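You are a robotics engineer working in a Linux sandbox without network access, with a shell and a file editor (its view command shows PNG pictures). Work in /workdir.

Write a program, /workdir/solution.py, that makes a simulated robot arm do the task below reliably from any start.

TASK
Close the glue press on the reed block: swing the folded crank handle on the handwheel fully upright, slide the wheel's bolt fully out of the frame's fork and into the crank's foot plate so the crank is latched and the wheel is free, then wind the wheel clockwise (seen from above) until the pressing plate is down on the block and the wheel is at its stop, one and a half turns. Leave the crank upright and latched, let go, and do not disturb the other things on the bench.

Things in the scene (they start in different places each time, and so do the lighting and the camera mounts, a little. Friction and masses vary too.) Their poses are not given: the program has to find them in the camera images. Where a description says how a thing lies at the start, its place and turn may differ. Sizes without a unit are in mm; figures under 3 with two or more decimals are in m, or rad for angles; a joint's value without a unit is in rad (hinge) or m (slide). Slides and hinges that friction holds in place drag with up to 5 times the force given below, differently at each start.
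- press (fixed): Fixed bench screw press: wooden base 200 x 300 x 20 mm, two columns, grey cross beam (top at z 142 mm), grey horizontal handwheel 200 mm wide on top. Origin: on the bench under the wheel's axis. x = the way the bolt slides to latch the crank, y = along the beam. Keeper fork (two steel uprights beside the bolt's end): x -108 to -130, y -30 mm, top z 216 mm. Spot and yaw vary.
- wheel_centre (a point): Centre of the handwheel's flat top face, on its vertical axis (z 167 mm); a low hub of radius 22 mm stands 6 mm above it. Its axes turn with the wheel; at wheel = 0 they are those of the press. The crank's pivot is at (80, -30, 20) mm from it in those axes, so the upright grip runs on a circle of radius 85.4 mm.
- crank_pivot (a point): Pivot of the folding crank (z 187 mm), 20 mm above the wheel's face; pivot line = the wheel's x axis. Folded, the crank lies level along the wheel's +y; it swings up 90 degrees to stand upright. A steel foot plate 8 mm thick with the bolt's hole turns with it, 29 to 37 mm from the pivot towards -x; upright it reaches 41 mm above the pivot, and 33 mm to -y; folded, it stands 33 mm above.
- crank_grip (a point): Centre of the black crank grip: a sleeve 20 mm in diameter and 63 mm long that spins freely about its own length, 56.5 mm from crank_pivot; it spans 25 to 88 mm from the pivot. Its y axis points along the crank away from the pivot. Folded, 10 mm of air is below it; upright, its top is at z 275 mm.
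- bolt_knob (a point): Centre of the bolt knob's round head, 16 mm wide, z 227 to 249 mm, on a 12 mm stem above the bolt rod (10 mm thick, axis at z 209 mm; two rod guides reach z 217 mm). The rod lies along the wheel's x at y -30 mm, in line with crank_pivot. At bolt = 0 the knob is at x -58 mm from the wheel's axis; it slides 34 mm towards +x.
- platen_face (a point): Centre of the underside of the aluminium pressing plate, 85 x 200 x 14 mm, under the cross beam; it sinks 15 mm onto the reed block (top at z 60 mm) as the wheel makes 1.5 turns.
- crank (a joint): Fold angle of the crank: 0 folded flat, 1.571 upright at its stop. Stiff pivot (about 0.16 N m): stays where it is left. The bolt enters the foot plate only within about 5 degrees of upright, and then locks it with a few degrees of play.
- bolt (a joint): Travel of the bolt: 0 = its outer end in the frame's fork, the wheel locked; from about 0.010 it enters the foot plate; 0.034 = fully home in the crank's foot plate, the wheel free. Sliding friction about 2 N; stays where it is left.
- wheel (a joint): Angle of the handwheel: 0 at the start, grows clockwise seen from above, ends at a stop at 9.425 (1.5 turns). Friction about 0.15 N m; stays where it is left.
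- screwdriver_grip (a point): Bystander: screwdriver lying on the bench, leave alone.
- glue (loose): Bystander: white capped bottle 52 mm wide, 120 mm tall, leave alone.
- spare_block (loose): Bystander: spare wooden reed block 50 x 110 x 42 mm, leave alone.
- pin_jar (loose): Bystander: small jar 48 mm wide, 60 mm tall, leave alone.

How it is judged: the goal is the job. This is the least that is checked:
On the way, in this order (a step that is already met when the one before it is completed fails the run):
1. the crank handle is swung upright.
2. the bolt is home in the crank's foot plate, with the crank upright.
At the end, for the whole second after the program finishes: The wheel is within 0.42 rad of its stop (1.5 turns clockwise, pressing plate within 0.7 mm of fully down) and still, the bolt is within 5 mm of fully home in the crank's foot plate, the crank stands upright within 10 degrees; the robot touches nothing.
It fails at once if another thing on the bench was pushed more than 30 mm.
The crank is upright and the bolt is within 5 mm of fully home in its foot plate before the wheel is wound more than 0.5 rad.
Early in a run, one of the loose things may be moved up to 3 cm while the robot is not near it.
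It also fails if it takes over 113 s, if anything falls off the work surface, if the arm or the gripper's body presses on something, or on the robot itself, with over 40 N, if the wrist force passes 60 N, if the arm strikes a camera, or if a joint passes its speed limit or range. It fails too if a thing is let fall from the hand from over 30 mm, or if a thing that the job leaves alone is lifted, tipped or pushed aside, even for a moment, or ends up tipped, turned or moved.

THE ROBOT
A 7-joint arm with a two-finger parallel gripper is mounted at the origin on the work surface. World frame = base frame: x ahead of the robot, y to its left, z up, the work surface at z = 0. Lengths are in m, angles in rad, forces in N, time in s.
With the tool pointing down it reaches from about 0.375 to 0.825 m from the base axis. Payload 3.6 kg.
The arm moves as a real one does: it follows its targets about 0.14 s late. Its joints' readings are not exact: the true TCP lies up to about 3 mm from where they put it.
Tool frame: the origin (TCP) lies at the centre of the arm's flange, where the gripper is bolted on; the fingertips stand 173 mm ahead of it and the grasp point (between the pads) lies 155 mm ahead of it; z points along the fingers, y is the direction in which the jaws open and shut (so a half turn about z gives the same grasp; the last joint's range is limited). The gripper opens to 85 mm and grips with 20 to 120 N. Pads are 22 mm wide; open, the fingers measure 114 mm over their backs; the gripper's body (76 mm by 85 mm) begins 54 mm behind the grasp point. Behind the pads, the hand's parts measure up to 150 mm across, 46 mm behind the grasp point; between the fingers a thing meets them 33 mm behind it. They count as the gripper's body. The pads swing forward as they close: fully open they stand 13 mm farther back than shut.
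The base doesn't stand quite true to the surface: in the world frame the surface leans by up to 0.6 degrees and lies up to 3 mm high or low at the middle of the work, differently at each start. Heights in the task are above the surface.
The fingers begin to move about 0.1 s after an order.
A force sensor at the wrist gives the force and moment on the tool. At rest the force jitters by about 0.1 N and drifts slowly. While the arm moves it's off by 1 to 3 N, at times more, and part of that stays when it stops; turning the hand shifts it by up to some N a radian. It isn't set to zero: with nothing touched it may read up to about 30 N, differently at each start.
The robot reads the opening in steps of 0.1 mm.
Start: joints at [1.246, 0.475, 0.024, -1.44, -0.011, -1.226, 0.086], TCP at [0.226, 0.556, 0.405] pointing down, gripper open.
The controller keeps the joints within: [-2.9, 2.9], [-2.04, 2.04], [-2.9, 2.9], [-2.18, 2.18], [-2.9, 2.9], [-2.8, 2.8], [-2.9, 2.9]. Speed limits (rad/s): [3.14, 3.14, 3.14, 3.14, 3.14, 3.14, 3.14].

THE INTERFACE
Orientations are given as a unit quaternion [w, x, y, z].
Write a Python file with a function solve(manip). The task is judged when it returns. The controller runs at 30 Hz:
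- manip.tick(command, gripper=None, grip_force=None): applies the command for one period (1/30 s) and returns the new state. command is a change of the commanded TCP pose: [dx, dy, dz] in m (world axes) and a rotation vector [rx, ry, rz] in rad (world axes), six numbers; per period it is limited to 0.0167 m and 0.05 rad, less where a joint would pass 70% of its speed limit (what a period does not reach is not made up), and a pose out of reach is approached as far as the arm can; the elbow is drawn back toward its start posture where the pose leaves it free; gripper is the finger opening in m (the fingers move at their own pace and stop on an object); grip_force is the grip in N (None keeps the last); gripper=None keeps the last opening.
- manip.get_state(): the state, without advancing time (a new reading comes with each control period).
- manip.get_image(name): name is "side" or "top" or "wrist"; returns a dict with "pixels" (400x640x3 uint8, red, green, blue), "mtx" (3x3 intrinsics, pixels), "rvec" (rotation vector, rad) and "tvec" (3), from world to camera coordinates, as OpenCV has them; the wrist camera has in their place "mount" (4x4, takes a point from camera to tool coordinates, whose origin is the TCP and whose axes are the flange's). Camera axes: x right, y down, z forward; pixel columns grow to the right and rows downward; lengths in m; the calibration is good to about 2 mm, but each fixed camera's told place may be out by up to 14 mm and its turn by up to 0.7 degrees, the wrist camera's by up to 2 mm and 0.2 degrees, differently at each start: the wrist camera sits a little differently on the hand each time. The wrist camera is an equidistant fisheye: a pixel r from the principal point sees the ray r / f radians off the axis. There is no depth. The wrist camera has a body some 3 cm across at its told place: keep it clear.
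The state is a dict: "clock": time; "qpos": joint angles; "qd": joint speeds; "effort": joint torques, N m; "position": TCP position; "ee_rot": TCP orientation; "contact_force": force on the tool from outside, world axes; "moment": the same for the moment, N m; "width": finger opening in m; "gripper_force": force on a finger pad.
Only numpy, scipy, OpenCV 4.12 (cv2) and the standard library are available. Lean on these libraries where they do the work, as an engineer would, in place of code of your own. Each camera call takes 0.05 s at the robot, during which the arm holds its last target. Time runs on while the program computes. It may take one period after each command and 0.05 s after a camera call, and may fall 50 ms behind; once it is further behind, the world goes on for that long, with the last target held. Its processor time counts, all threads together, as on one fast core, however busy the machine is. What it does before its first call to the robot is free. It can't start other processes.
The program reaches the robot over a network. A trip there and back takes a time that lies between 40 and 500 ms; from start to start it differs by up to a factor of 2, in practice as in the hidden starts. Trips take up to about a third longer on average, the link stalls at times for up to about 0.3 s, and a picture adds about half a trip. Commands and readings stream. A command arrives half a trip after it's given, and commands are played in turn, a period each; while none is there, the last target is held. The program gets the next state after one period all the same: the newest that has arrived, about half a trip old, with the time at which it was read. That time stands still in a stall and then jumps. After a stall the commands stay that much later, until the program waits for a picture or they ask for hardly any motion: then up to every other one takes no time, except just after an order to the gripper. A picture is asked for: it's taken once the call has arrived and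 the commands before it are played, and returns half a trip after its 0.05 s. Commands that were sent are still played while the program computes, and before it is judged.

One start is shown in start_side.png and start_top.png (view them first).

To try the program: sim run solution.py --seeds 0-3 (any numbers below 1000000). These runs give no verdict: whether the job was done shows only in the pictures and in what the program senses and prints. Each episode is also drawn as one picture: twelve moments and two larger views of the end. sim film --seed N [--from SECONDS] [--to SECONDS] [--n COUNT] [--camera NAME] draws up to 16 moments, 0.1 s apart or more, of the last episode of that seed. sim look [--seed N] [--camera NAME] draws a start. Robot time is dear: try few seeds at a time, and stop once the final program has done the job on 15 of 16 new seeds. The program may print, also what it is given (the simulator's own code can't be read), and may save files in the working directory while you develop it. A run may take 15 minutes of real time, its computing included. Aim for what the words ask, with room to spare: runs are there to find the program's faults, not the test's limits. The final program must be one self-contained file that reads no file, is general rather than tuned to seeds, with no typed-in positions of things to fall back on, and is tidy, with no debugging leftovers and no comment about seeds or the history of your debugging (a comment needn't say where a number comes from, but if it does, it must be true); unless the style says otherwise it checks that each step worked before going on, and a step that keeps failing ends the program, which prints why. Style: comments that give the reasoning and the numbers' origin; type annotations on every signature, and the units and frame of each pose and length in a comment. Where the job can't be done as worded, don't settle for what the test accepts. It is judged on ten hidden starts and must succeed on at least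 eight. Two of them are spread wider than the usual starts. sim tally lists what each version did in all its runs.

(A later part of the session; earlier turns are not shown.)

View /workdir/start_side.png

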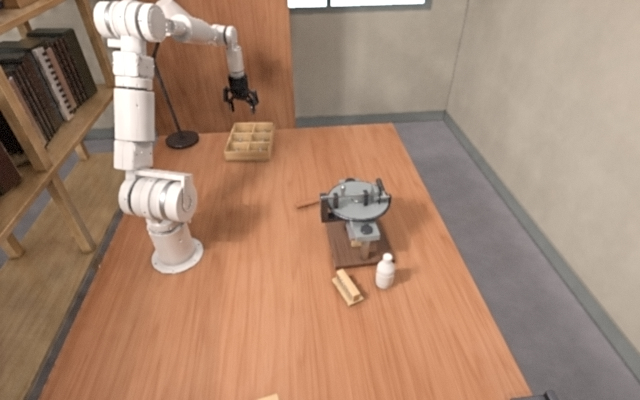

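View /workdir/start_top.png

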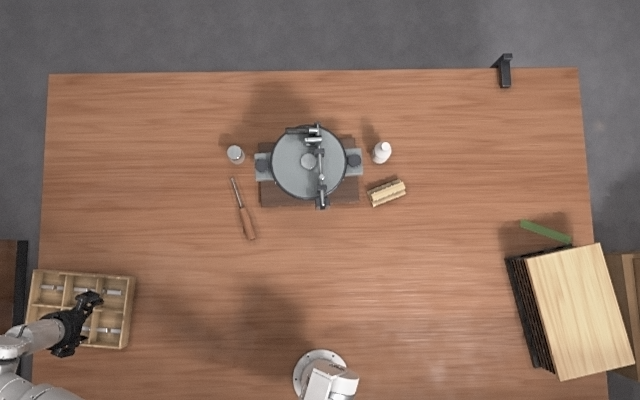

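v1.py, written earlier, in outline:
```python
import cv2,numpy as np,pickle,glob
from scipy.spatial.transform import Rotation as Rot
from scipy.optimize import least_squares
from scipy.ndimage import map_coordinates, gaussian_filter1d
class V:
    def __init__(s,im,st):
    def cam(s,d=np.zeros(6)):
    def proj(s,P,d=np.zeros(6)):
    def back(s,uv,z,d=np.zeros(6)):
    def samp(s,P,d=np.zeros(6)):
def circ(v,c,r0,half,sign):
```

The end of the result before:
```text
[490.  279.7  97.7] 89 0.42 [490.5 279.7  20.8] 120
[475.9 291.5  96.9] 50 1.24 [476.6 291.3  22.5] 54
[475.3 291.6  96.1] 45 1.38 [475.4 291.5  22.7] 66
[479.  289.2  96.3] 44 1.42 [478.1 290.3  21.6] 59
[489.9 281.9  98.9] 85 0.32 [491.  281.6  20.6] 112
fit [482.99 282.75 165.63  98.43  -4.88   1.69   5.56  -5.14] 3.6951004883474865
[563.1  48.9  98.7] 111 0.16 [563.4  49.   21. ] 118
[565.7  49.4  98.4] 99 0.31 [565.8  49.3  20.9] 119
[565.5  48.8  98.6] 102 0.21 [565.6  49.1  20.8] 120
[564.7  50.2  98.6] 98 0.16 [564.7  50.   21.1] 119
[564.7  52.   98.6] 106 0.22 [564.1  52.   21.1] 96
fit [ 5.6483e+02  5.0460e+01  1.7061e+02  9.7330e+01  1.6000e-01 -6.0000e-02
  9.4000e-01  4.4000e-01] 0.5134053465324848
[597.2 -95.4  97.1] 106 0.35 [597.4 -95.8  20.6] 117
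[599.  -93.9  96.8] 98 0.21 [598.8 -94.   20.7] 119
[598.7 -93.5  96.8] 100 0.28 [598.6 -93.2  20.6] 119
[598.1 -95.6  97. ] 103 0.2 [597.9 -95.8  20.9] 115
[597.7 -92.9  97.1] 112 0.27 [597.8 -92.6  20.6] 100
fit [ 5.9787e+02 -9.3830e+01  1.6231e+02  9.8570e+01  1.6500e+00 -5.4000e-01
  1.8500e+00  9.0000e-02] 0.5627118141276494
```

```bash
cd /workdir; cat > v2.py <<'E'
from v1 import *
d=pickle.load(open('d/p1_0.572_0.052.pkl','rb')); vs=[V(*x) for x in d['ims'][:5]]
out=[]
for v in (vs[3],vs[4]):
    c=np.r_[d['c'],0.167]
    for h in (0.02,0.006,0.003):
        x,Q,r=circ(v,c,0.097,h,-1); c[:2]=x[:2]
    dz=(v.cam()[1][2]-0.167)*(1-97.7/(x[2]*1e3)); 
    x,Q,r=circ(v,c+[0,0,dz],0.097,h,-1); c[:2]=x[:2]; print(dz,x, v.cam()[1])
    yaw=np.radians(7.3)
    for z,(x0,x1,y0,y1) in ((0.217,(-150,130,-70,10)),):
        X,Y=np.meshgrid(np.arange(x0,x1,0.2),np.arange(y1,y0,-0.2))
        P=Rot.from_euler('z',yaw).apply(np.stack([X*1e-3,Y*1e-3,0*X+z+dz],-1).reshape(-1,3))+[c[0],c[1],0]
        uv=v.proj(P).reshape(*X.shape,2).astype(np.float32); im=cv2.remap(v.px[...,::-1].copy(),uv,None,cv2.INTER_CUBIC)
        for gx in range(x0,x1,10):
            cv2.line(im,((gx-x0)*5,0),((gx-x0)*5,400),(0,255,255),1); cv2.putText(im,str(gx),((gx-x0)*5+2,12),0,0.4,(255,0,0))
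        for gy in range(y0,y1,10):
            cv2.line(im,(0,(y1-gy)*5),(1400,(y1-gy)*5),(0,255,255),1); cv2.putText(im,str(gy),(2,(y1-gy)*5-2),0,0.4,(255,0,0))
        out.append(im)
cv2.imwrite('z.png',np.vstack(out))
E
python3 v2.py; for s in 10 11 12 13 14 15 16 17 18 19 20 21; do sim look --seed $s --camera top; done | awk '{print $2}' > l.txt; python3 -c "
import cv2,numpy as np
im=[cv2.imread(l.strip())[40:400,60:560] for l in open('l.txt')]
cv2.imwrite('m.png',np.vstack([np.hstack(im[i:i+3]) for i in range(0,12,3)]))"
```

View /workdir/z.png

View /workdir/m.png

```text
0.002501974620171962 [0.56462761 0.05016953 0.09772071] [0.55655375 0.05083596 0.44039944]
0.0028034065329818744 [0.56499086 0.05124234 0.09774749] [ 0.59691679 -0.02414493  0.4607349 ]
```

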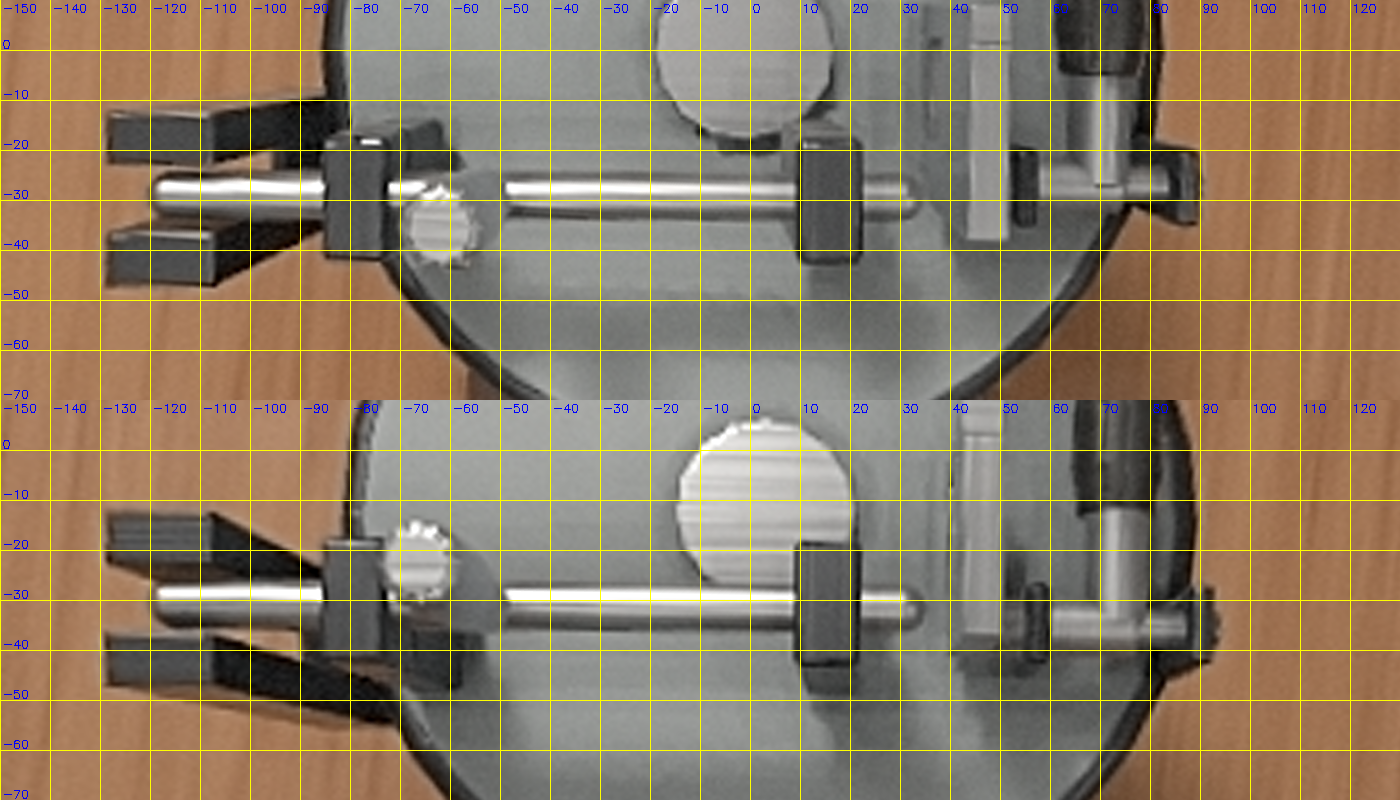

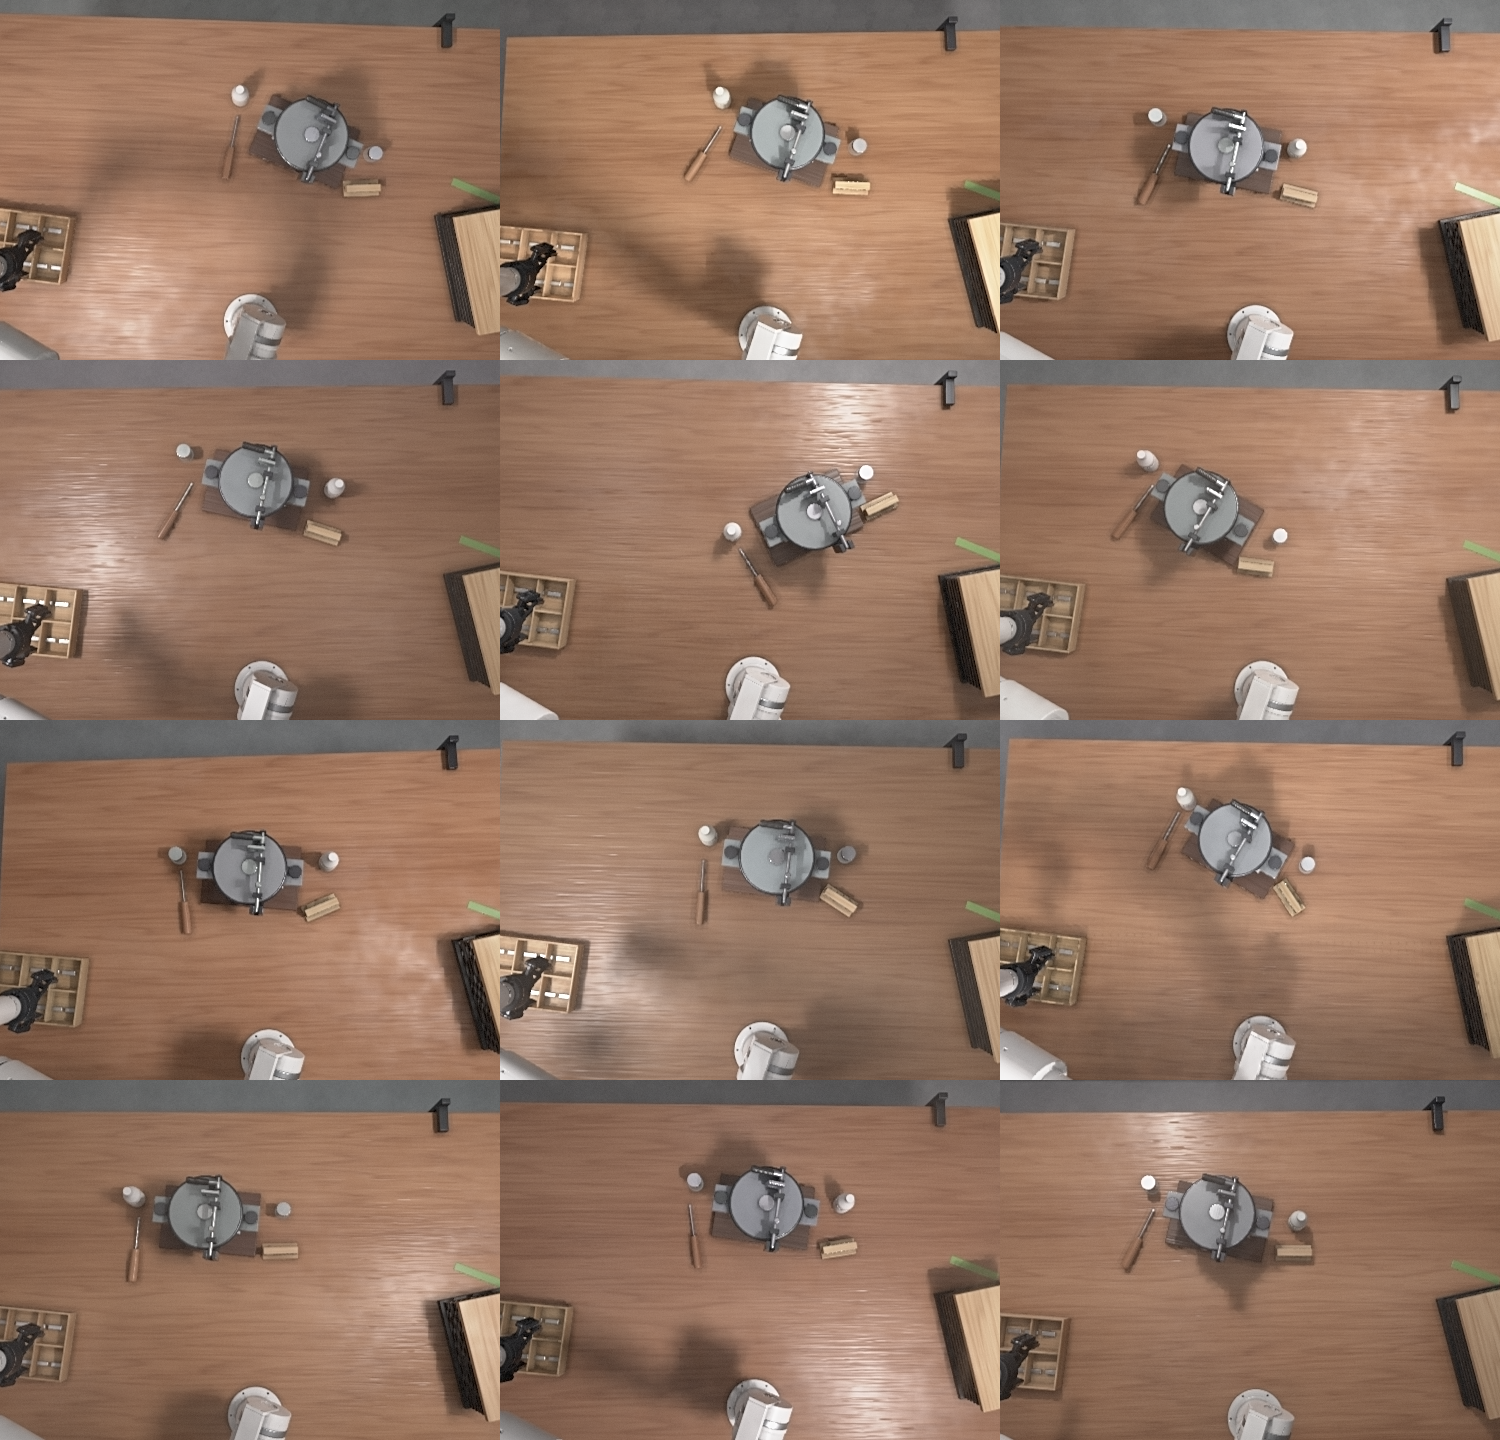

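```bash
cd /workdir; cat > solution.py <<'E'
"""Close the glue press: raise the crank, latch it with the bolt, wind the wheel to its stop.

The top camera finds the handwheel roughly; the wrist camera then fixes its pose by matching
the outlines of a few known parts. All three moves are made with the hand pointing down and
the jaws along the press's x axis, and each is driven until the wrist feels its end stop.

Units are m, rad, N and s unless a comment says otherwise. Frames:
  world  the robot's base frame, as the arm's readings have it;
  wheel  origin at the centre of the handwheel's top face, z up, turning with the wheel
         (at the start its axes are those of the press);
  tool   origin at the flange (TCP), z along the fingers, y along the jaws' travel.
"""
from __future__ import annotations

import itertools
from typing import Any, Callable, NamedTuple

import cv2
import numpy as np
from scipy.ndimage import gaussian_filter1d, map_coordinates
from scipy.optimize import least_squares
from scipy.spatial.transform import Rotation

Array = np.ndarray
EX, EY, EZ = np.eye(3)

# ---- The press, from the task description (m, wheel frame, unless noted) ----
FACE_HEIGHT = 0.167                          # wheel's face above the bench
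PIVOT = np.array([0.080, -0.030, 0.020])     # the crank folds about x through this point
GRIP_SPAN = (0.025, 0.088)                   # the sleeve's ends, from the pivot
GRIP_RADIUS = 0.010
KNOB = np.array([-0.058, -0.030, 0.071])     # centre of the knob's head at bolt = 0
KNOB_RADIUS = 0.008
BOLT_TRAVEL = 0.034
UPRIGHT = np.pi / 2                          # rad, the crank's stop
WHEEL_TRAVEL = 3 * np.pi                     # rad, clockwise, the wheel's stop

# ---- The press, measured in wrist pictures (m, wheel frame; boxes as x, y, z ranges) ----
FACE_RADIUS = 0.0977                         # where the light face meets the dark rim
GUIDES = [((-0.085, -0.073), (-0.042, -0.018), (0.0, 0.050)),
          ((0.009, 0.021), (-0.042, -0.018), (0.0, 0.050))]
FORK = [((-0.130, -0.108), (-0.023, -0.0125), (0.0, 0.049)),
        ((-0.130, -0.108), (-0.0475, -0.037), (0.0, 0.049))]

# ---- The robot, from the task description ----
PERIOD = 1 / 30
TIP_LENGTH = 0.173                           # m, TCP to fingertips
REACH = (0.375, 0.825)                       # m from the base axis, tool pointing down

# ---- How the job is done ----
# Fingertips this far above the wheel's face (m) clear the upright crank (0.108) by 30 mm,
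# and from there the wrist camera has the whole wheel in view.
CLEAR_HEIGHT = 0.140
# The camera sits 78 mm along tool x and leans back towards the fingers. Standing the TCP off
# by 50 mm (m) puts the wheel in the upper part of the picture, where no finger hides it.
VIEW_STANDOFF = 0.050
HOLD_RADIUS = 0.070      # m from the pivot: the 22 mm pads stay on the sleeve, clear of the foot plate
TIP_PAST_HOLD = 0.011    # m the fingertips reach below the sleeve's axis: 9 mm over the face
WIND_TIP_HEIGHT = 0.076  # m above the face: 32 mm of sleeve in the pads, 15 mm over the foot plate
GRIP_OPENING = 0.040     # m: 10 mm of room on either side of the sleeve
KNOB_OPENING = 0.032     # m: 8 mm of room on either side of the knob
BUMP_FORCE = 15.0        # N: well above the sensor's 1 to 3 N error in motion
JAM_FORCE = 35.0         # N: three times the heaviest stated drag (11 N), well under the 60 N limit
STOP_FORCE = 7.0         # N above the running drag that counts as an end stop
YIELD_GAIN = 0.0002      # m/s per N at which the hand gives way to sideways force
ATTEMPTS = 3


class StepFailed(Exception):
    """A step did not have its intended effect."""


def spin(axis: Array, angle: float) -> Rotation:
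    """Rotation by `angle` (rad) about the unit vector `axis`."""
    return Rotation.from_rotvec(axis * angle)


def wrap(angle: float) -> float:
    """`angle` (rad) brought into [-pi, pi)."""
    return (angle + np.pi) % (2 * np.pi) - np.pi


def pointing_down(yaw: float) -> Rotation:
    """Tool orientation (world) with the fingers down and tool x at `yaw` (rad) from world x."""
    return spin(EZ, yaw) * spin(EX, np.pi)


class Press(NamedTuple):
    """The pose of the wheel and its crank."""
    centre: Array  # m, world: origin of the wheel frame
    yaw: float     # rad, from world x to wheel x, counter-clockwise
    crank: float   # rad, 0 folded

    def point(self, local: Array) -> Array:
        """Wheel-frame points (m) in the world."""
        return self.centre + spin(EZ, self.yaw).apply(local)

    def axis(self, local: Array) -> Array:
        """A wheel-frame direction in the world."""
        return spin(EZ, self.yaw).apply(local)


# =============================== Vision ===============================

class View(NamedTuple):
    """A picture and the camera that took it."""
    pixels: Array    # RGB
    mtx: Array       # intrinsics, pixels
    rotation: Array  # 3x3, camera to world
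    position: Array  # m, world
    fisheye: bool

    def rays(self, points: Array) -> Array:
        """World points (m) in camera coordinates."""
        return (points - self.position) @ self.rotation

    def project(self, points: Array) -> Array:
        """Pixels (column, row) of world points (m)."""
        ray = self.rays(points)
        off_axis = np.hypot(ray[..., 0], ray[..., 1]) + 1e-12
        scale = np.arctan2(off_axis, ray[..., 2]) / off_axis if self.fisheye else 1 / ray[..., 2]
        return ray[..., :2] * scale[..., None] * np.diag(self.mtx)[:2] + self.mtx[:2, 2]

    def shade(self) -> Array:
        """Log brightness, so that an edge is equally strong in light and in shadow."""
        return np.log(self.pixels.mean(axis=2) + 10.0)


class Part(NamedTuple):
    """A convex part of the press whose outline can be seen."""
    corners: Array  # m, wheel frame, crank folded
    polarity: int   # +1 if darker than what surrounds it, -1 if lighter
    folds: bool     # moves with the crank

    def place(self, points: Array, press: Press) -> Array:
        """Points of this part (m, as `corners`) in the world."""
        if self.folds:
            points = PIVOT + spin(EX, press.crank).apply(points - PIVOT)
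        return press.point(points)


def circle(u: Array, v: Array, radius: float, count: int) -> Array:
    """`count` points on a circle of `radius` (m) in the plane of the unit vectors u and v."""
    angles = np.linspace(0, 2 * np.pi, count, endpoint=False)[:, None]
    return radius * (np.cos(angles) * u + np.sin(angles) * v)


def dark_boxes(boxes: list) -> list[Part]:
    """Parts for boxes given as x, y, z ranges (m, wheel frame)."""
    return [Part(np.array(list(itertools.product(*box))), 1, False) for box in boxes]


FACE_PART = Part(circle(EX, EY, FACE_RADIUS, 90), -1, False)
GRIP_PART = Part(np.vstack([PIVOT + end * EY + circle(EX, EZ, GRIP_RADIUS, 24)
                            for end in GRIP_SPAN]), 1, True)
WHEEL_PARTS = [FACE_PART, GRIP_PART, *dark_boxes(GUIDES)]
START_PARTS = WHEEL_PARTS + dark_boxes(FORK)  # the fork is in the wheel frame only at wheel = 0


def find_wheel(view: View, around: Array, half_width: float) -> Array:
    """Centre of the wheel (m, world), searched within `half_width` (m) of `around` (world x, y).

    The picture is laid out on the plane of the wheel's face, where the wheel is a disc of
    known size that is greyer than the wood around it and lighter than its own rim.
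    """
    cell = 0.002     # m, fine enough for the 6 mm rim
    outer = 0.150    # m, radius of the patch that is compared
    steps = np.arange(-half_width - outer, half_width + outer, cell)
    x, y = np.meshgrid(around[0] + steps, around[1] + steps, indexing="ij")
    plane = np.stack([x, y, np.full_like(x, FACE_HEIGHT)], axis=-1)
    rgb = cv2.remap(view.pixels, view.project(plane).astype(np.float32), None, cv2.INTER_LINEAR,
                    borderMode=cv2.BORDER_REPLICATE).astype(np.float32)
    total = rgb.sum(axis=2) + 30
    n = round(outer / cell)
    radius = np.hypot(*np.mgrid[-n:n + 1, -n:n + 1]) * cell

    def ring_mean(image: Array, low: float, high: float) -> Array:
        """Mean of `image` over the ring between two radii (m) around every cell."""
        ring = ((radius >= low) & (radius < high)).astype(np.float32)
        return cv2.filter2D(image, -1, ring / ring.sum())

    redness, shade = (rgb[..., 0] - rgb[..., 2]) / total, np.log(total)
    greyer = ring_mean(redness, 0.110, outer) - ring_mean(redness, 0.0, 0.095)
    lighter = ring_mean(shade, 0.088, 0.096) - ring_mean(shade, 0.099, 0.104)
    score = np.maximum(greyer, 0) * np.maximum(lighter, 0)
    distance = np.hypot(x, y)
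    score[(distance < REACH[0]) | (distance > REACH[1])] = 0
    score, plane = score[n:-n, n:-n], plane[n:-n, n:-n]
    if score.max() < 0.005:
        raise StepFailed("no handwheel in the picture")
    return plane[np.unravel_index(score.argmax(), score.shape)]


def outline(view: View, part: Part, press: Press) -> tuple[Array, Array, Array]:
    """Samples of a part's outline: points (m, as its corners), pixels, normals dark to light."""
    spacing = 0.003  # m, about 3 pixels
    ray = view.rays(part.place(part.corners, press))
    hull = cv2.convexHull((ray[:, :2] / ray[:, 2:]).astype(np.float32), returnPoints=False).ravel()
    loop = part.corners[np.append(hull, hull[0])]
    run = np.append(0, np.cumsum(np.linalg.norm(np.diff(loop, axis=0), axis=1)))
    along = np.arange(spacing / 2, run[-1], spacing)
    points, ahead = (np.stack([np.interp(along + shift, run, column) for column in loop.T], axis=1)
                     for shift in (0.0, spacing / 10))
    pixels = view.project(part.place(points, press))
    tangents = view.project(part.place(ahead, press)) - pixels
    # OpenCV's hull runs counter-clockwise with y up, which puts the outside at (t_y, -t_x).
    normals = tangents[:, ::-1] * [1, -1] / (np.linalg.norm(tangents, axis=1)[:, None] + 1e-12)
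    return points, pixels, normals * part.polarity


def profiles(shade: Array, pixels: Array, normals: Array, offsets: Array) -> Array:
    """Brightness at `offsets` (pixels) along each normal."""
    at = pixels[:, None] + normals[:, None] * offsets[:, None]
    return map_coordinates(shade, [at[..., 1], at[..., 0]], order=1, mode="nearest")


def best_guess(view: View, parts: list[Part], guesses: list[Press]) -> Press:
    """The guess whose outlines best separate dark from light in the picture."""
    shade = view.shade()

    def contrast(press: Press) -> float:
        """Mean brightness step across the outlines, capped so that no glint can dominate."""
        sides = np.vstack([profiles(shade, *outline(view, part, press)[1:], np.array([-3.0, 3.0]))
                           for part in parts if part is not FACE_PART])
        return float(np.clip(sides[:, 1] - sides[:, 0], -0.5, 0.5).mean())

    return max(guesses, key=contrast)


def fit_press(views: list[View], parts: list[Part], press: Press) -> Press:
    """Refine `press` by pulling the parts' outlines onto the edges in wrist pictures.

    The camera's sideways place on the hand (told to 2 mm) is fitted too: it shifts pictures
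    taken at different hand yaws in different directions, so two of them reveal it.
    """
    shades = [view.shade() for view in views]

    def unpack(x: Array) -> tuple[Press, list[View]]:
        """x = centre (m, world), yaw, crank (rad), camera shift (m, camera x and y)."""
        return Press(x[:3], x[3], x[4]), [
            view._replace(position=view.position + view.rotation[:, :2] @ x[5:]) for view in views]

    def misfit(x: Array, matches: list) -> Array:
        """Outline-to-edge distances (pixels), and a weak pull on the camera shift."""
        pose, moved = unpack(x)
        gaps = [((moved[i].project(part.place(points, pose)) - edges) * normals).sum(axis=1)
                for i, part, points, edges, normals in matches]
        return np.concatenate([*gaps, x[5:] / 0.004])

    x = np.array([*press.centre, press.yaw, press.crank, 0.0, 0.0])
    for reach in (6.0, 4.0, 2.5, 2.5):  # pixels searched on either side of the outline
        pose, moved = unpack(x)
        offsets = np.arange(-reach, reach + 0.1, 0.25)
        matches, sampled = [], 0
        for (i, view), part in itertools.product(enumerate(moved), parts):
            points, pixels, normals = outline(view, part, pose)
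            slope = gaussian_filter1d(profiles(shades[i], pixels, normals, offsets), 2, order=1)
            peak = slope.argmax(axis=1)
            # An edge is a peak inside the search range with a slope of 10 % a pixel or more.
            seen = (slope.max(axis=1) > 0.025) & (peak > 0) & (peak < len(offsets) - 1)
            edges = pixels + normals * offsets[peak, None]
            matches.append((i, part, points[seen], edges[seen], normals[seen]))
            sampled += len(points)
        fit = least_squares(misfit, x, args=(matches,), loss="cauchy", f_scale=reach / 4,
                            x_scale=[1, 1, 1, 10, 10, 1, 1], max_nfev=15)
        x = fit.x
    matched = np.sum(np.abs(fit.fun) < 1.5) / sampled
    if matched < 0.4:
        raise StepFailed(f"only {matched:.0%} of the press's outline matches the picture")
    return unpack(x)[0]


# =============================== Motion ===============================

class Arm:
    """The arm, commanded by where its fingertips should be (m, world), pointing down."""

    def __init__(self, manip: Any) -> None:
        self.manip = manip
        self.state = manip.get_state()
        self.zero = np.array(self.state["contact_force"])  # N, world: reading with nothing touched
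        self.resync()

    def turn(self) -> Rotation:
        """Measured tool orientation (world)."""
        return Rotation.from_quat(self.state["ee_rot"], scalar_first=True)

    def tip(self) -> Array:
        """Measured point between the shut fingertips (m, world)."""
        return self.state["position"] + self.turn().apply(TIP_LENGTH * EZ)

    def force(self) -> Array:
        """Contact force on the tool (N, world)."""
        return self.state["contact_force"] - self.zero

    def resync(self) -> None:
        """Take the measured pose as the commanded one; valid only at rest and touching nothing.

        The controller takes changes of a target it does not report, so the target is tracked here.
        """
        self.target, self.target_turn = self.tip(), self.turn()

    def step(self, tip: Array, turn: Rotation | None = None) -> None:
        """One control period towards fingertip point `tip` (m, world) and orientation `turn`."""
        turn = self.target_turn if turn is None else turn
        swing = turn.apply(TIP_LENGTH * EZ) - self.target_turn.apply(TIP_LENGTH * EZ)
        self.state = self.manip.tick(np.append(tip - self.target - swing,
                                               (turn * self.target_turn.inv()).as_rotvec()))
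        self.target, self.target_turn = tip, turn

    def wait(self, seconds: float) -> None:
        """Hold the target."""
        for _ in range(round(seconds / PERIOD)):
            self.step(self.target)

    def settle(self) -> None:
        """Wait out the link's and the arm's lag, then until the fingertips stand still."""
        self.wait(0.4)
        for _ in range(12):
            tip, clock = self.tip(), self.state["clock"]
            self.wait(0.2)
            # In a stall of the link the readings stand still too, but so does their clock.
            if self.state["clock"] - clock > 0.1 and np.linalg.norm(self.tip() - tip) < 0.0004:
                return

    def tare(self) -> None:
        """Zero the force reading; the hand must be at rest and touch nothing."""
        readings = []
        for _ in range(6):
            self.step(self.target)
            readings.append(self.state["contact_force"])
        self.zero = np.median(readings, axis=0)

    def move(self, tip: Array, turn: Rotation | None = None, speed: float = 0.25,
             guarded: bool = False) -> None:
        """Go straight to `tip` (m, world) at up to `speed` (m/s); if guarded, back out of a bump."""
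        start, start_turn = self.target, self.target_turn
        twist = np.zeros(3) if turn is None else (turn * start_turn.inv()).as_rotvec()
        # A smoothstep peaks at 1.5 times its mean rate. With 1.1 rad/s the controller never
        # clips a step, which would put the tracked target off.
        duration = 1.5 * max(np.linalg.norm(tip - start) / speed, np.linalg.norm(twist) / 1.1, 0.4)
        for t in np.linspace(0, 1, round(duration / PERIOD) + 1)[1:]:
            share = t * t * (3 - 2 * t)
            self.step(start + share * (tip - start), spin(twist, share) * start_turn)
            if guarded and np.linalg.norm(self.force()) > BUMP_FORCE:
                self.move(start)
                raise StepFailed("the fingers met something on their way down")

    def jaws(self, opening: float, force: float | None = None) -> None:
        """Order a finger opening (m) and grip (N) without waiting for them."""
        self.state = self.manip.tick(np.zeros(6), gripper=opening, grip_force=force)

    def look(self) -> View:
        """A wrist picture from rest; the hand must touch nothing."""
        self.settle()
        image = self.manip.get_image("wrist")
        self.state = self.manip.get_state()
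        self.resync()
        mount, turn = image["mount"], self.turn().as_matrix()
        return View(image["pixels"], image["mtx"], turn @ mount[:3, :3],
                    self.state["position"] + turn @ mount[:3, 3], True)

    def overview(self) -> View:
        """A picture from the fixed top camera."""
        image = self.manip.get_image("top")
        to_world = cv2.Rodrigues(np.asarray(image["rvec"], float))[0].T
        return View(image["pixels"], image["mtx"], to_world, -to_world @ image["tvec"], False)


class Track(NamedTuple):
    """The way a part lets the fingertips go; s is the distance along it (m)."""
    point: Callable[[float], Array]  # m, world
    length: float                    # m, to where the end stop is expected

    def tangent(self, s: float) -> Array:
        """Direction of travel (world) at s."""
        ahead = self.point(s + 1e-4) - self.point(s)
        return ahead / np.linalg.norm(ahead)


def arc(start: Array, centre: Array, axis: Array, angle: float) -> Track:
    """Track from `start` through `angle` (rad) about `axis` through `centre` (m, world)."""
    radius = np.linalg.norm(np.cross(start - centre, axis))
    return Track(lambda s: centre + spin(axis, s / radius).apply(start - centre), radius * angle)


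def drive_to_stop(arm: Arm, track: Track, speed: float, window: float) -> tuple[bool, float]:
    """Push a part along `track` at `speed` (m/s) to a stop within `window` (m) of its end.

    The arm is stiff and the track is known only to a few mm, so the track is shifted by the
    sideways force. The drag differs at each start, so the stop is told by a rise over the drag
    felt just before the window. Returns whether a stop was felt there, and the distance gone (m).
    """
    creep = 0.005  # m/s: in the half second that a reaction takes the hand goes on 2.5 mm
    accel = 0.04   # m/s^2
    sent, gone, shift, rate = 0.0, 0.0, np.zeros(3), 0.0
    drags, rise, felt = [0.0], 0.0, False
    while sent < track.length + window:
        # Readings lag the commands, so the force is split where the hand was when it was read.
        gone += (arm.tip() - shift - track.point(gone)) @ track.tangent(gone)
        tangent, force = track.tangent(gone), arm.force()
        drag = -force @ tangent
        if np.linalg.norm(force) > JAM_FORCE:
            break
        if gone < track.length - window:
            drags.append(drag)
        else:
            rise += 0.5 * (drag - np.median(drags[-20:]) - rise)
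            if rise > STOP_FORCE:
                felt = True
                break
        shift = shift + YIELD_GAIN * PERIOD * (force + drag * tangent)
        braking = np.sqrt(creep ** 2 + 2 * accel * max(track.length - window - sent, 0.0))
        rate = min(rate + accel * PERIOD, speed, braking)
        sent += rate * PERIOD
        arm.step(track.point(sent) + shift)
    # Take back what the commands ran ahead, so that the hand does not lean on the part.
    for s in np.linspace(sent, min(gone, sent), 7)[1:]:
        arm.step(track.point(s) + shift)
    return felt, gone


# =============================== The job ===============================

def view_from_above(arm: Arm, centre: Array, turn: Rotation) -> View:
    """Picture of the wheel at `centre` (m, world) with the tool at orientation `turn`."""
    arm.move(centre + CLEAR_HEIGHT * EZ - turn.apply(VIEW_STANDOFF * EX), turn)
    return arm.look()


def rise(arm: Arm, centre: Array) -> None:
    """Lift the fingertips straight up, clear of the press whose wheel is at `centre` (m, world)."""
    arm.move(np.append(arm.target[:2], centre[2] + CLEAR_HEIGHT), speed=0.15)


def reach_down(arm: Arm, press: Press, tip: Array, opening: float) -> None:
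    """Bring the fingertips, `opening` (m) apart, down from above to `tip` (m, world)."""
    arm.jaws(opening, 20.0)
    arm.move(np.append(tip[:2], press.centre[2] + CLEAR_HEIGHT))
    arm.wait(0.4)
    arm.tare()
    # Fast until 35 mm short, which is above the part, then slowly enough to stop on a bump.
    arm.move(tip + 0.035 * EZ, speed=0.12, guarded=True)
    arm.move(tip, speed=0.035, guarded=True)
    arm.settle()
    if np.linalg.norm(arm.force()) > BUMP_FORCE:
        raise StepFailed("the fingers came down on something")
    arm.tare()


def take_grip(arm: Arm, force: float) -> None:
    """Close on the crank's sleeve with `force` (N), letting the hand centre itself on it."""
    arm.jaws(0.0, force)
    for _ in range(round(1.3 / PERIOD)):
        arm.step(arm.target + YIELD_GAIN * PERIOD * arm.force())
    if abs(arm.state["width"] - 2 * GRIP_RADIUS) > 0.004:
        raise StepFailed(f"the jaws closed to {arm.state['width'] * 1000:.0f} mm, not on the grip")


def let_go(arm: Arm, press: Press) -> None:
    """Open off the crank's sleeve and lift clear."""
    arm.jaws(GRIP_OPENING)
    arm.wait(0.6)
    rise(arm, press.centre)


def locate_press(arm: Arm) -> Press:
    """Find the press and leave the hand above it with the jaws along the press's x axis."""
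    mid_reach = np.array([np.mean(REACH), 0.0])
    centre = find_wheel(arm.overview(), mid_reach, 0.6)
    rise(arm, centre)
    bearing = np.arctan2(centre[1], centre[0])
    first = view_from_above(arm, centre, pointing_down(bearing))
    centre = find_wheel(first, centre[:2], 0.05)  # the top camera can be 30 mm out
    guesses = [Press(centre, yaw, 0.0) for yaw in np.radians(np.arange(0, 360, 2))]
    press = fit_press([first], START_PARTS, best_guess(first, START_PARTS, guesses))
    # Of the two equal hand yaws, take the one that keeps the last joint nearer mid-range.
    yaw = min(press.yaw + np.pi / 2, press.yaw - np.pi / 2, key=lambda a: abs(wrap(a - bearing)))
    second = view_from_above(arm, press.centre, pointing_down(yaw))
    return fit_press([first, second], START_PARTS, press)


def inspect(arm: Arm, press: Press, guesses: list[Press]) -> Press:
    """Look again for the wheel's and the crank's angles, starting from the best of `guesses`."""
    view = view_from_above(arm, press.centre, arm.target_turn)
    seen = fit_press([view], WHEEL_PARTS, best_guess(view, WHEEL_PARTS, guesses))
    return seen._replace(centre=press.centre)  # the centre is better known from two pictures


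def swing_crank(arm: Arm, press: Press) -> None:
    """Pinch the sleeve and carry it up to the crank's stop.

    The hand stays vertical and the sleeve pivots between the pads, so the grip is light.
    """
    hold = PIVOT + spin(EX, press.crank).apply(HOLD_RADIUS * EY)
    below = TIP_PAST_HOLD * EZ
    reach_down(arm, press, press.point(hold - below), GRIP_OPENING)
    take_grip(arm, 25.0)
    track = arc(arm.target, arm.target + press.axis(PIVOT - hold), press.axis(EX),
                UPRIGHT - press.crank)
    drive_to_stop(arm, track, speed=0.035, window=0.008)


def push_bolt(arm: Arm, press: Press) -> None:
    """Push the knob home with the inside of one pad; a loose fit puts no side load on it."""
    # Fingertips 9 mm below the head's centre: on the head, and 12 mm above the rod guides.
    reach_down(arm, press, press.point(KNOB - 0.009 * EZ), KNOB_OPENING)
    start, direction = arm.target, press.axis(EX)
    length = BOLT_TRAVEL + arm.state["width"] / 2 - KNOB_RADIUS
    felt, gone = drive_to_stop(arm, Track(lambda s: start + s * direction, length),
                               speed=0.012, window=0.008)
    arm.move(arm.target - 0.005 * direction)
    rise(arm, press.centre)
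    print(f"bolt: {felt} {(gone - length) * 1000:+.1f} mm")
    if not felt:
        raise StepFailed(f"no stop felt where the bolt is home ({(gone - length) * 1000:+.0f} mm)")


def wind_wheel(arm: Arm, press: Press, remaining: float) -> tuple[bool, float]:
    """Wind `remaining` (rad) clockwise by the sleeve, which spins so that the hand need not.

    Returns whether the stop was felt, and the angle wound (rad).
    """
    reach_down(arm, press, press.point(np.append(PIVOT[:2], WIND_TIP_HEIGHT)), GRIP_OPENING)
    take_grip(arm, 45.0)
    track = arc(arm.target, press.centre, -EZ, remaining)
    felt, gone = drive_to_stop(arm, track, speed=0.040, window=0.010)
    return felt, remaining * gone / track.length


def solve(manip: Any) -> None:
    """Do the job, or print why it could not be done."""
    arm = Arm(manip)
    press = locate_press(arm)
    print(press)
    swing_crank(arm, press)
    let_go(arm, press)
    seen = inspect(arm, press, [press._replace(crank=a) for a in np.radians(np.arange(0, 92, 3))])
    print(seen)
    push_bolt(arm, press)
    print(wind_wheel(arm, seen, WHEEL_TRAVEL))
    let_go(arm, press)
    print(inspect(arm, press, [seen._replace(yaw=a) for a in np.radians(np.arange(0, 360, 2))]))
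E
cat > tv.py <<'E'
import solution as S, numpy as np, cv2, pickle, glob, time
from scipy.spatial.transform import Rotation as Rot
def wv(im,st):
    R=Rot.from_quat(st['ee_rot'],scalar_first=True).as_matrix(); M=im['mount']
    return S.View(im['pixels'],im['mtx'],R@M[:3,:3],st['position']+R@M[:3,3],True)
def tv(im):
    R=cv2.Rodrigues(np.asarray(im['rvec'],float))[0].T
    return S.View(im['pixels'],im['mtx'],R,-R@im['tvec'],False)
def draw(v,parts,p,k=3):
    im=cv2.resize(v.pixels[...,::-1],None,fx=k,fy=k,interpolation=cv2.INTER_CUBIC)
    for part in parts:
        _,px,n=S.outline(v,part,p)
        for a in px: cv2.circle(im,tuple(((a+.5)*k).astype(int).tolist()),1,(0,255,0),-1)
    c=v.project(p.centre); x=int(np.clip(c[0]-150,0,340))*k; y=int(np.clip(c[1]-140,0,120))*k
    return im[y:y+280*k,x:x+300*k]
def fmt(p): return f'{np.round(p.centre*1e3,1)} yaw {np.degrees(p.yaw):.2f} crank {np.degrees(p.crank):.1f}'
if __name__=='__main__':
  out=[]
  for f in sorted(glob.glob('d/p1*')):
    d=pickle.load(open(f,'rb')); t=time.process_time(); c=S.find_wheel(tv(d['top']),np.array([.6,0]),.6); print(c,time.process_time()-t)
    vs=[wv(*x) for x in d['ims'][:5]]
    for v in vs:
        t=time.process_time(); c2=S.find_wheel(v,c[:2],.05)
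        g=S.best_guess(v,S.START_PARTS,[S.Press(c2,y,0.) for y in np.radians(np.arange(0,360,2))]); t1=time.process_time()
        p=S.fit_press([v],S.START_PARTS,g); print(fmt(g),'->',fmt(p),round(t1-t,2),round(time.process_time()-t1,2))
    for ii in ([0,1],[0,3],[0,4],[1,4]): print(ii,fmt(S.fit_press([vs[i] for i in ii],S.START_PARTS,p)))
    out.append(draw(vs[4],S.START_PARTS,p))
  cv2.imwrite('z.png',np.hstack(out[:2]))
E
python3 tv.py
```

View /workdir/z.png

```text
[0.478 0.296 0.167] 0.3911259279999999
[490. 280. 167.] yaw 42.00 crank 0.0 -> [492.  282.7 174.9] yaw 41.98 crank 10.9 0.52 0.23
[488. 280. 167.] yaw 44.00 crank 0.0 -> [490.5 279.9 166.8] yaw 42.25 crank 4.8 0.45 0.18
[488. 280. 167.] yaw 42.00 crank 0.0 -> [490.3 279.7 166.8] yaw 42.47 crank 6.3 0.41 0.25
[488. 278. 167.] yaw 44.00 crank 0.0 -> [487.4 279.7 171.6] yaw 43.26 crank 5.4 0.47 0.24
[490. 280. 167.] yaw 42.00 crank 0.0 -> [491.  281.8 171.9] yaw 41.98 crank 1.3 0.44 0.24
[0, 1] [490.2 279.6 167.5] yaw 41.76 crank 2.2
[0, 3] [489.9 279.7 172.2] yaw 43.17 crank 5.3
[0, 4] [491.2 282.2 172.5] yaw 41.87 crank 2.4
[1, 4] [491.3 281.3 167.9] yaw 42.03 crank 2.1
[0.574 0.052 0.167] 0.43437308999999935
[564.  50. 167.] yaw 8.00 crank 0.0 -> [564.1  49.2 170.4] yaw 7.22 crank -11.7 0.42 0.24
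[566.  50. 167.] yaw 8.00 crank 0.0 -> [565.8  50.2 170. ] yaw 7.34 crank 2.2 0.4 0.17
[566.  50. 167.] yaw 6.00 crank 0.0 -> [565.8  50.3 170.4] yaw 7.44 crank 3.1 0.42 0.14
[564.  50. 167.] yaw 8.00 crank 0.0 -> [564.8  50.3 170.1] yaw 7.24 crank 2.4 0.42 0.21
[564.  52. 167.] yaw 8.00 crank 0.0 -> [564.9  51.6 174.5] yaw 7.26 crank -5.0 0.42 0.15
[0, 1] [564.5  50.6 170.2] yaw 7.17 crank 0.5
[0, 3] [564.   50.1 170.3] yaw 7.18 crank 1.5
[0, 4] [565.8  49.6 170. ] yaw 7.03 crank -2.1
[1, 4] [565.7  50.7 170.4] yaw 7.11 crank -0.8
[ 0.608 -0.092  0.167] 0.42200556199999895
[598. -96. 167.] yaw 336.00 crank 0.0 -> [596.7 -95.6 165.8] yaw 335.65 crank 6.2 0.43 0.16
[598. -94. 167.] yaw 336.00 crank 0.0 -> [599.1 -94.6 164.9] yaw 336.09 crank 8.2 0.42 0.13
[598. -92. 167.] yaw 338.00 crank 0.0 -> [598.8 -94.5 165. ] yaw 336.24 crank 158.6 0.42 0.17
[598. -94. 167.] yaw 336.00 crank 0.0 -> [598.2 -95.7 165.5] yaw 335.87 crank 8.9 0.42 0.15
[598. -92. 167.] yaw 336.00 crank 0.0 -> [597.9 -92.6 165.9] yaw 335.67 crank 3.6 0.39 0.13
[0, 1] [597.6 -93.8 165.1] yaw 335.86 crank 7.3
[0, 3] [597.7 -94.9 165.3] yaw 335.78 crank 8.3
[0, 4] [598.8 -94.7 165.1] yaw 335.64 crank 3.7
[1, 4] [598.5 -93.5 165. ] yaw 335.86 crank 7.2
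```

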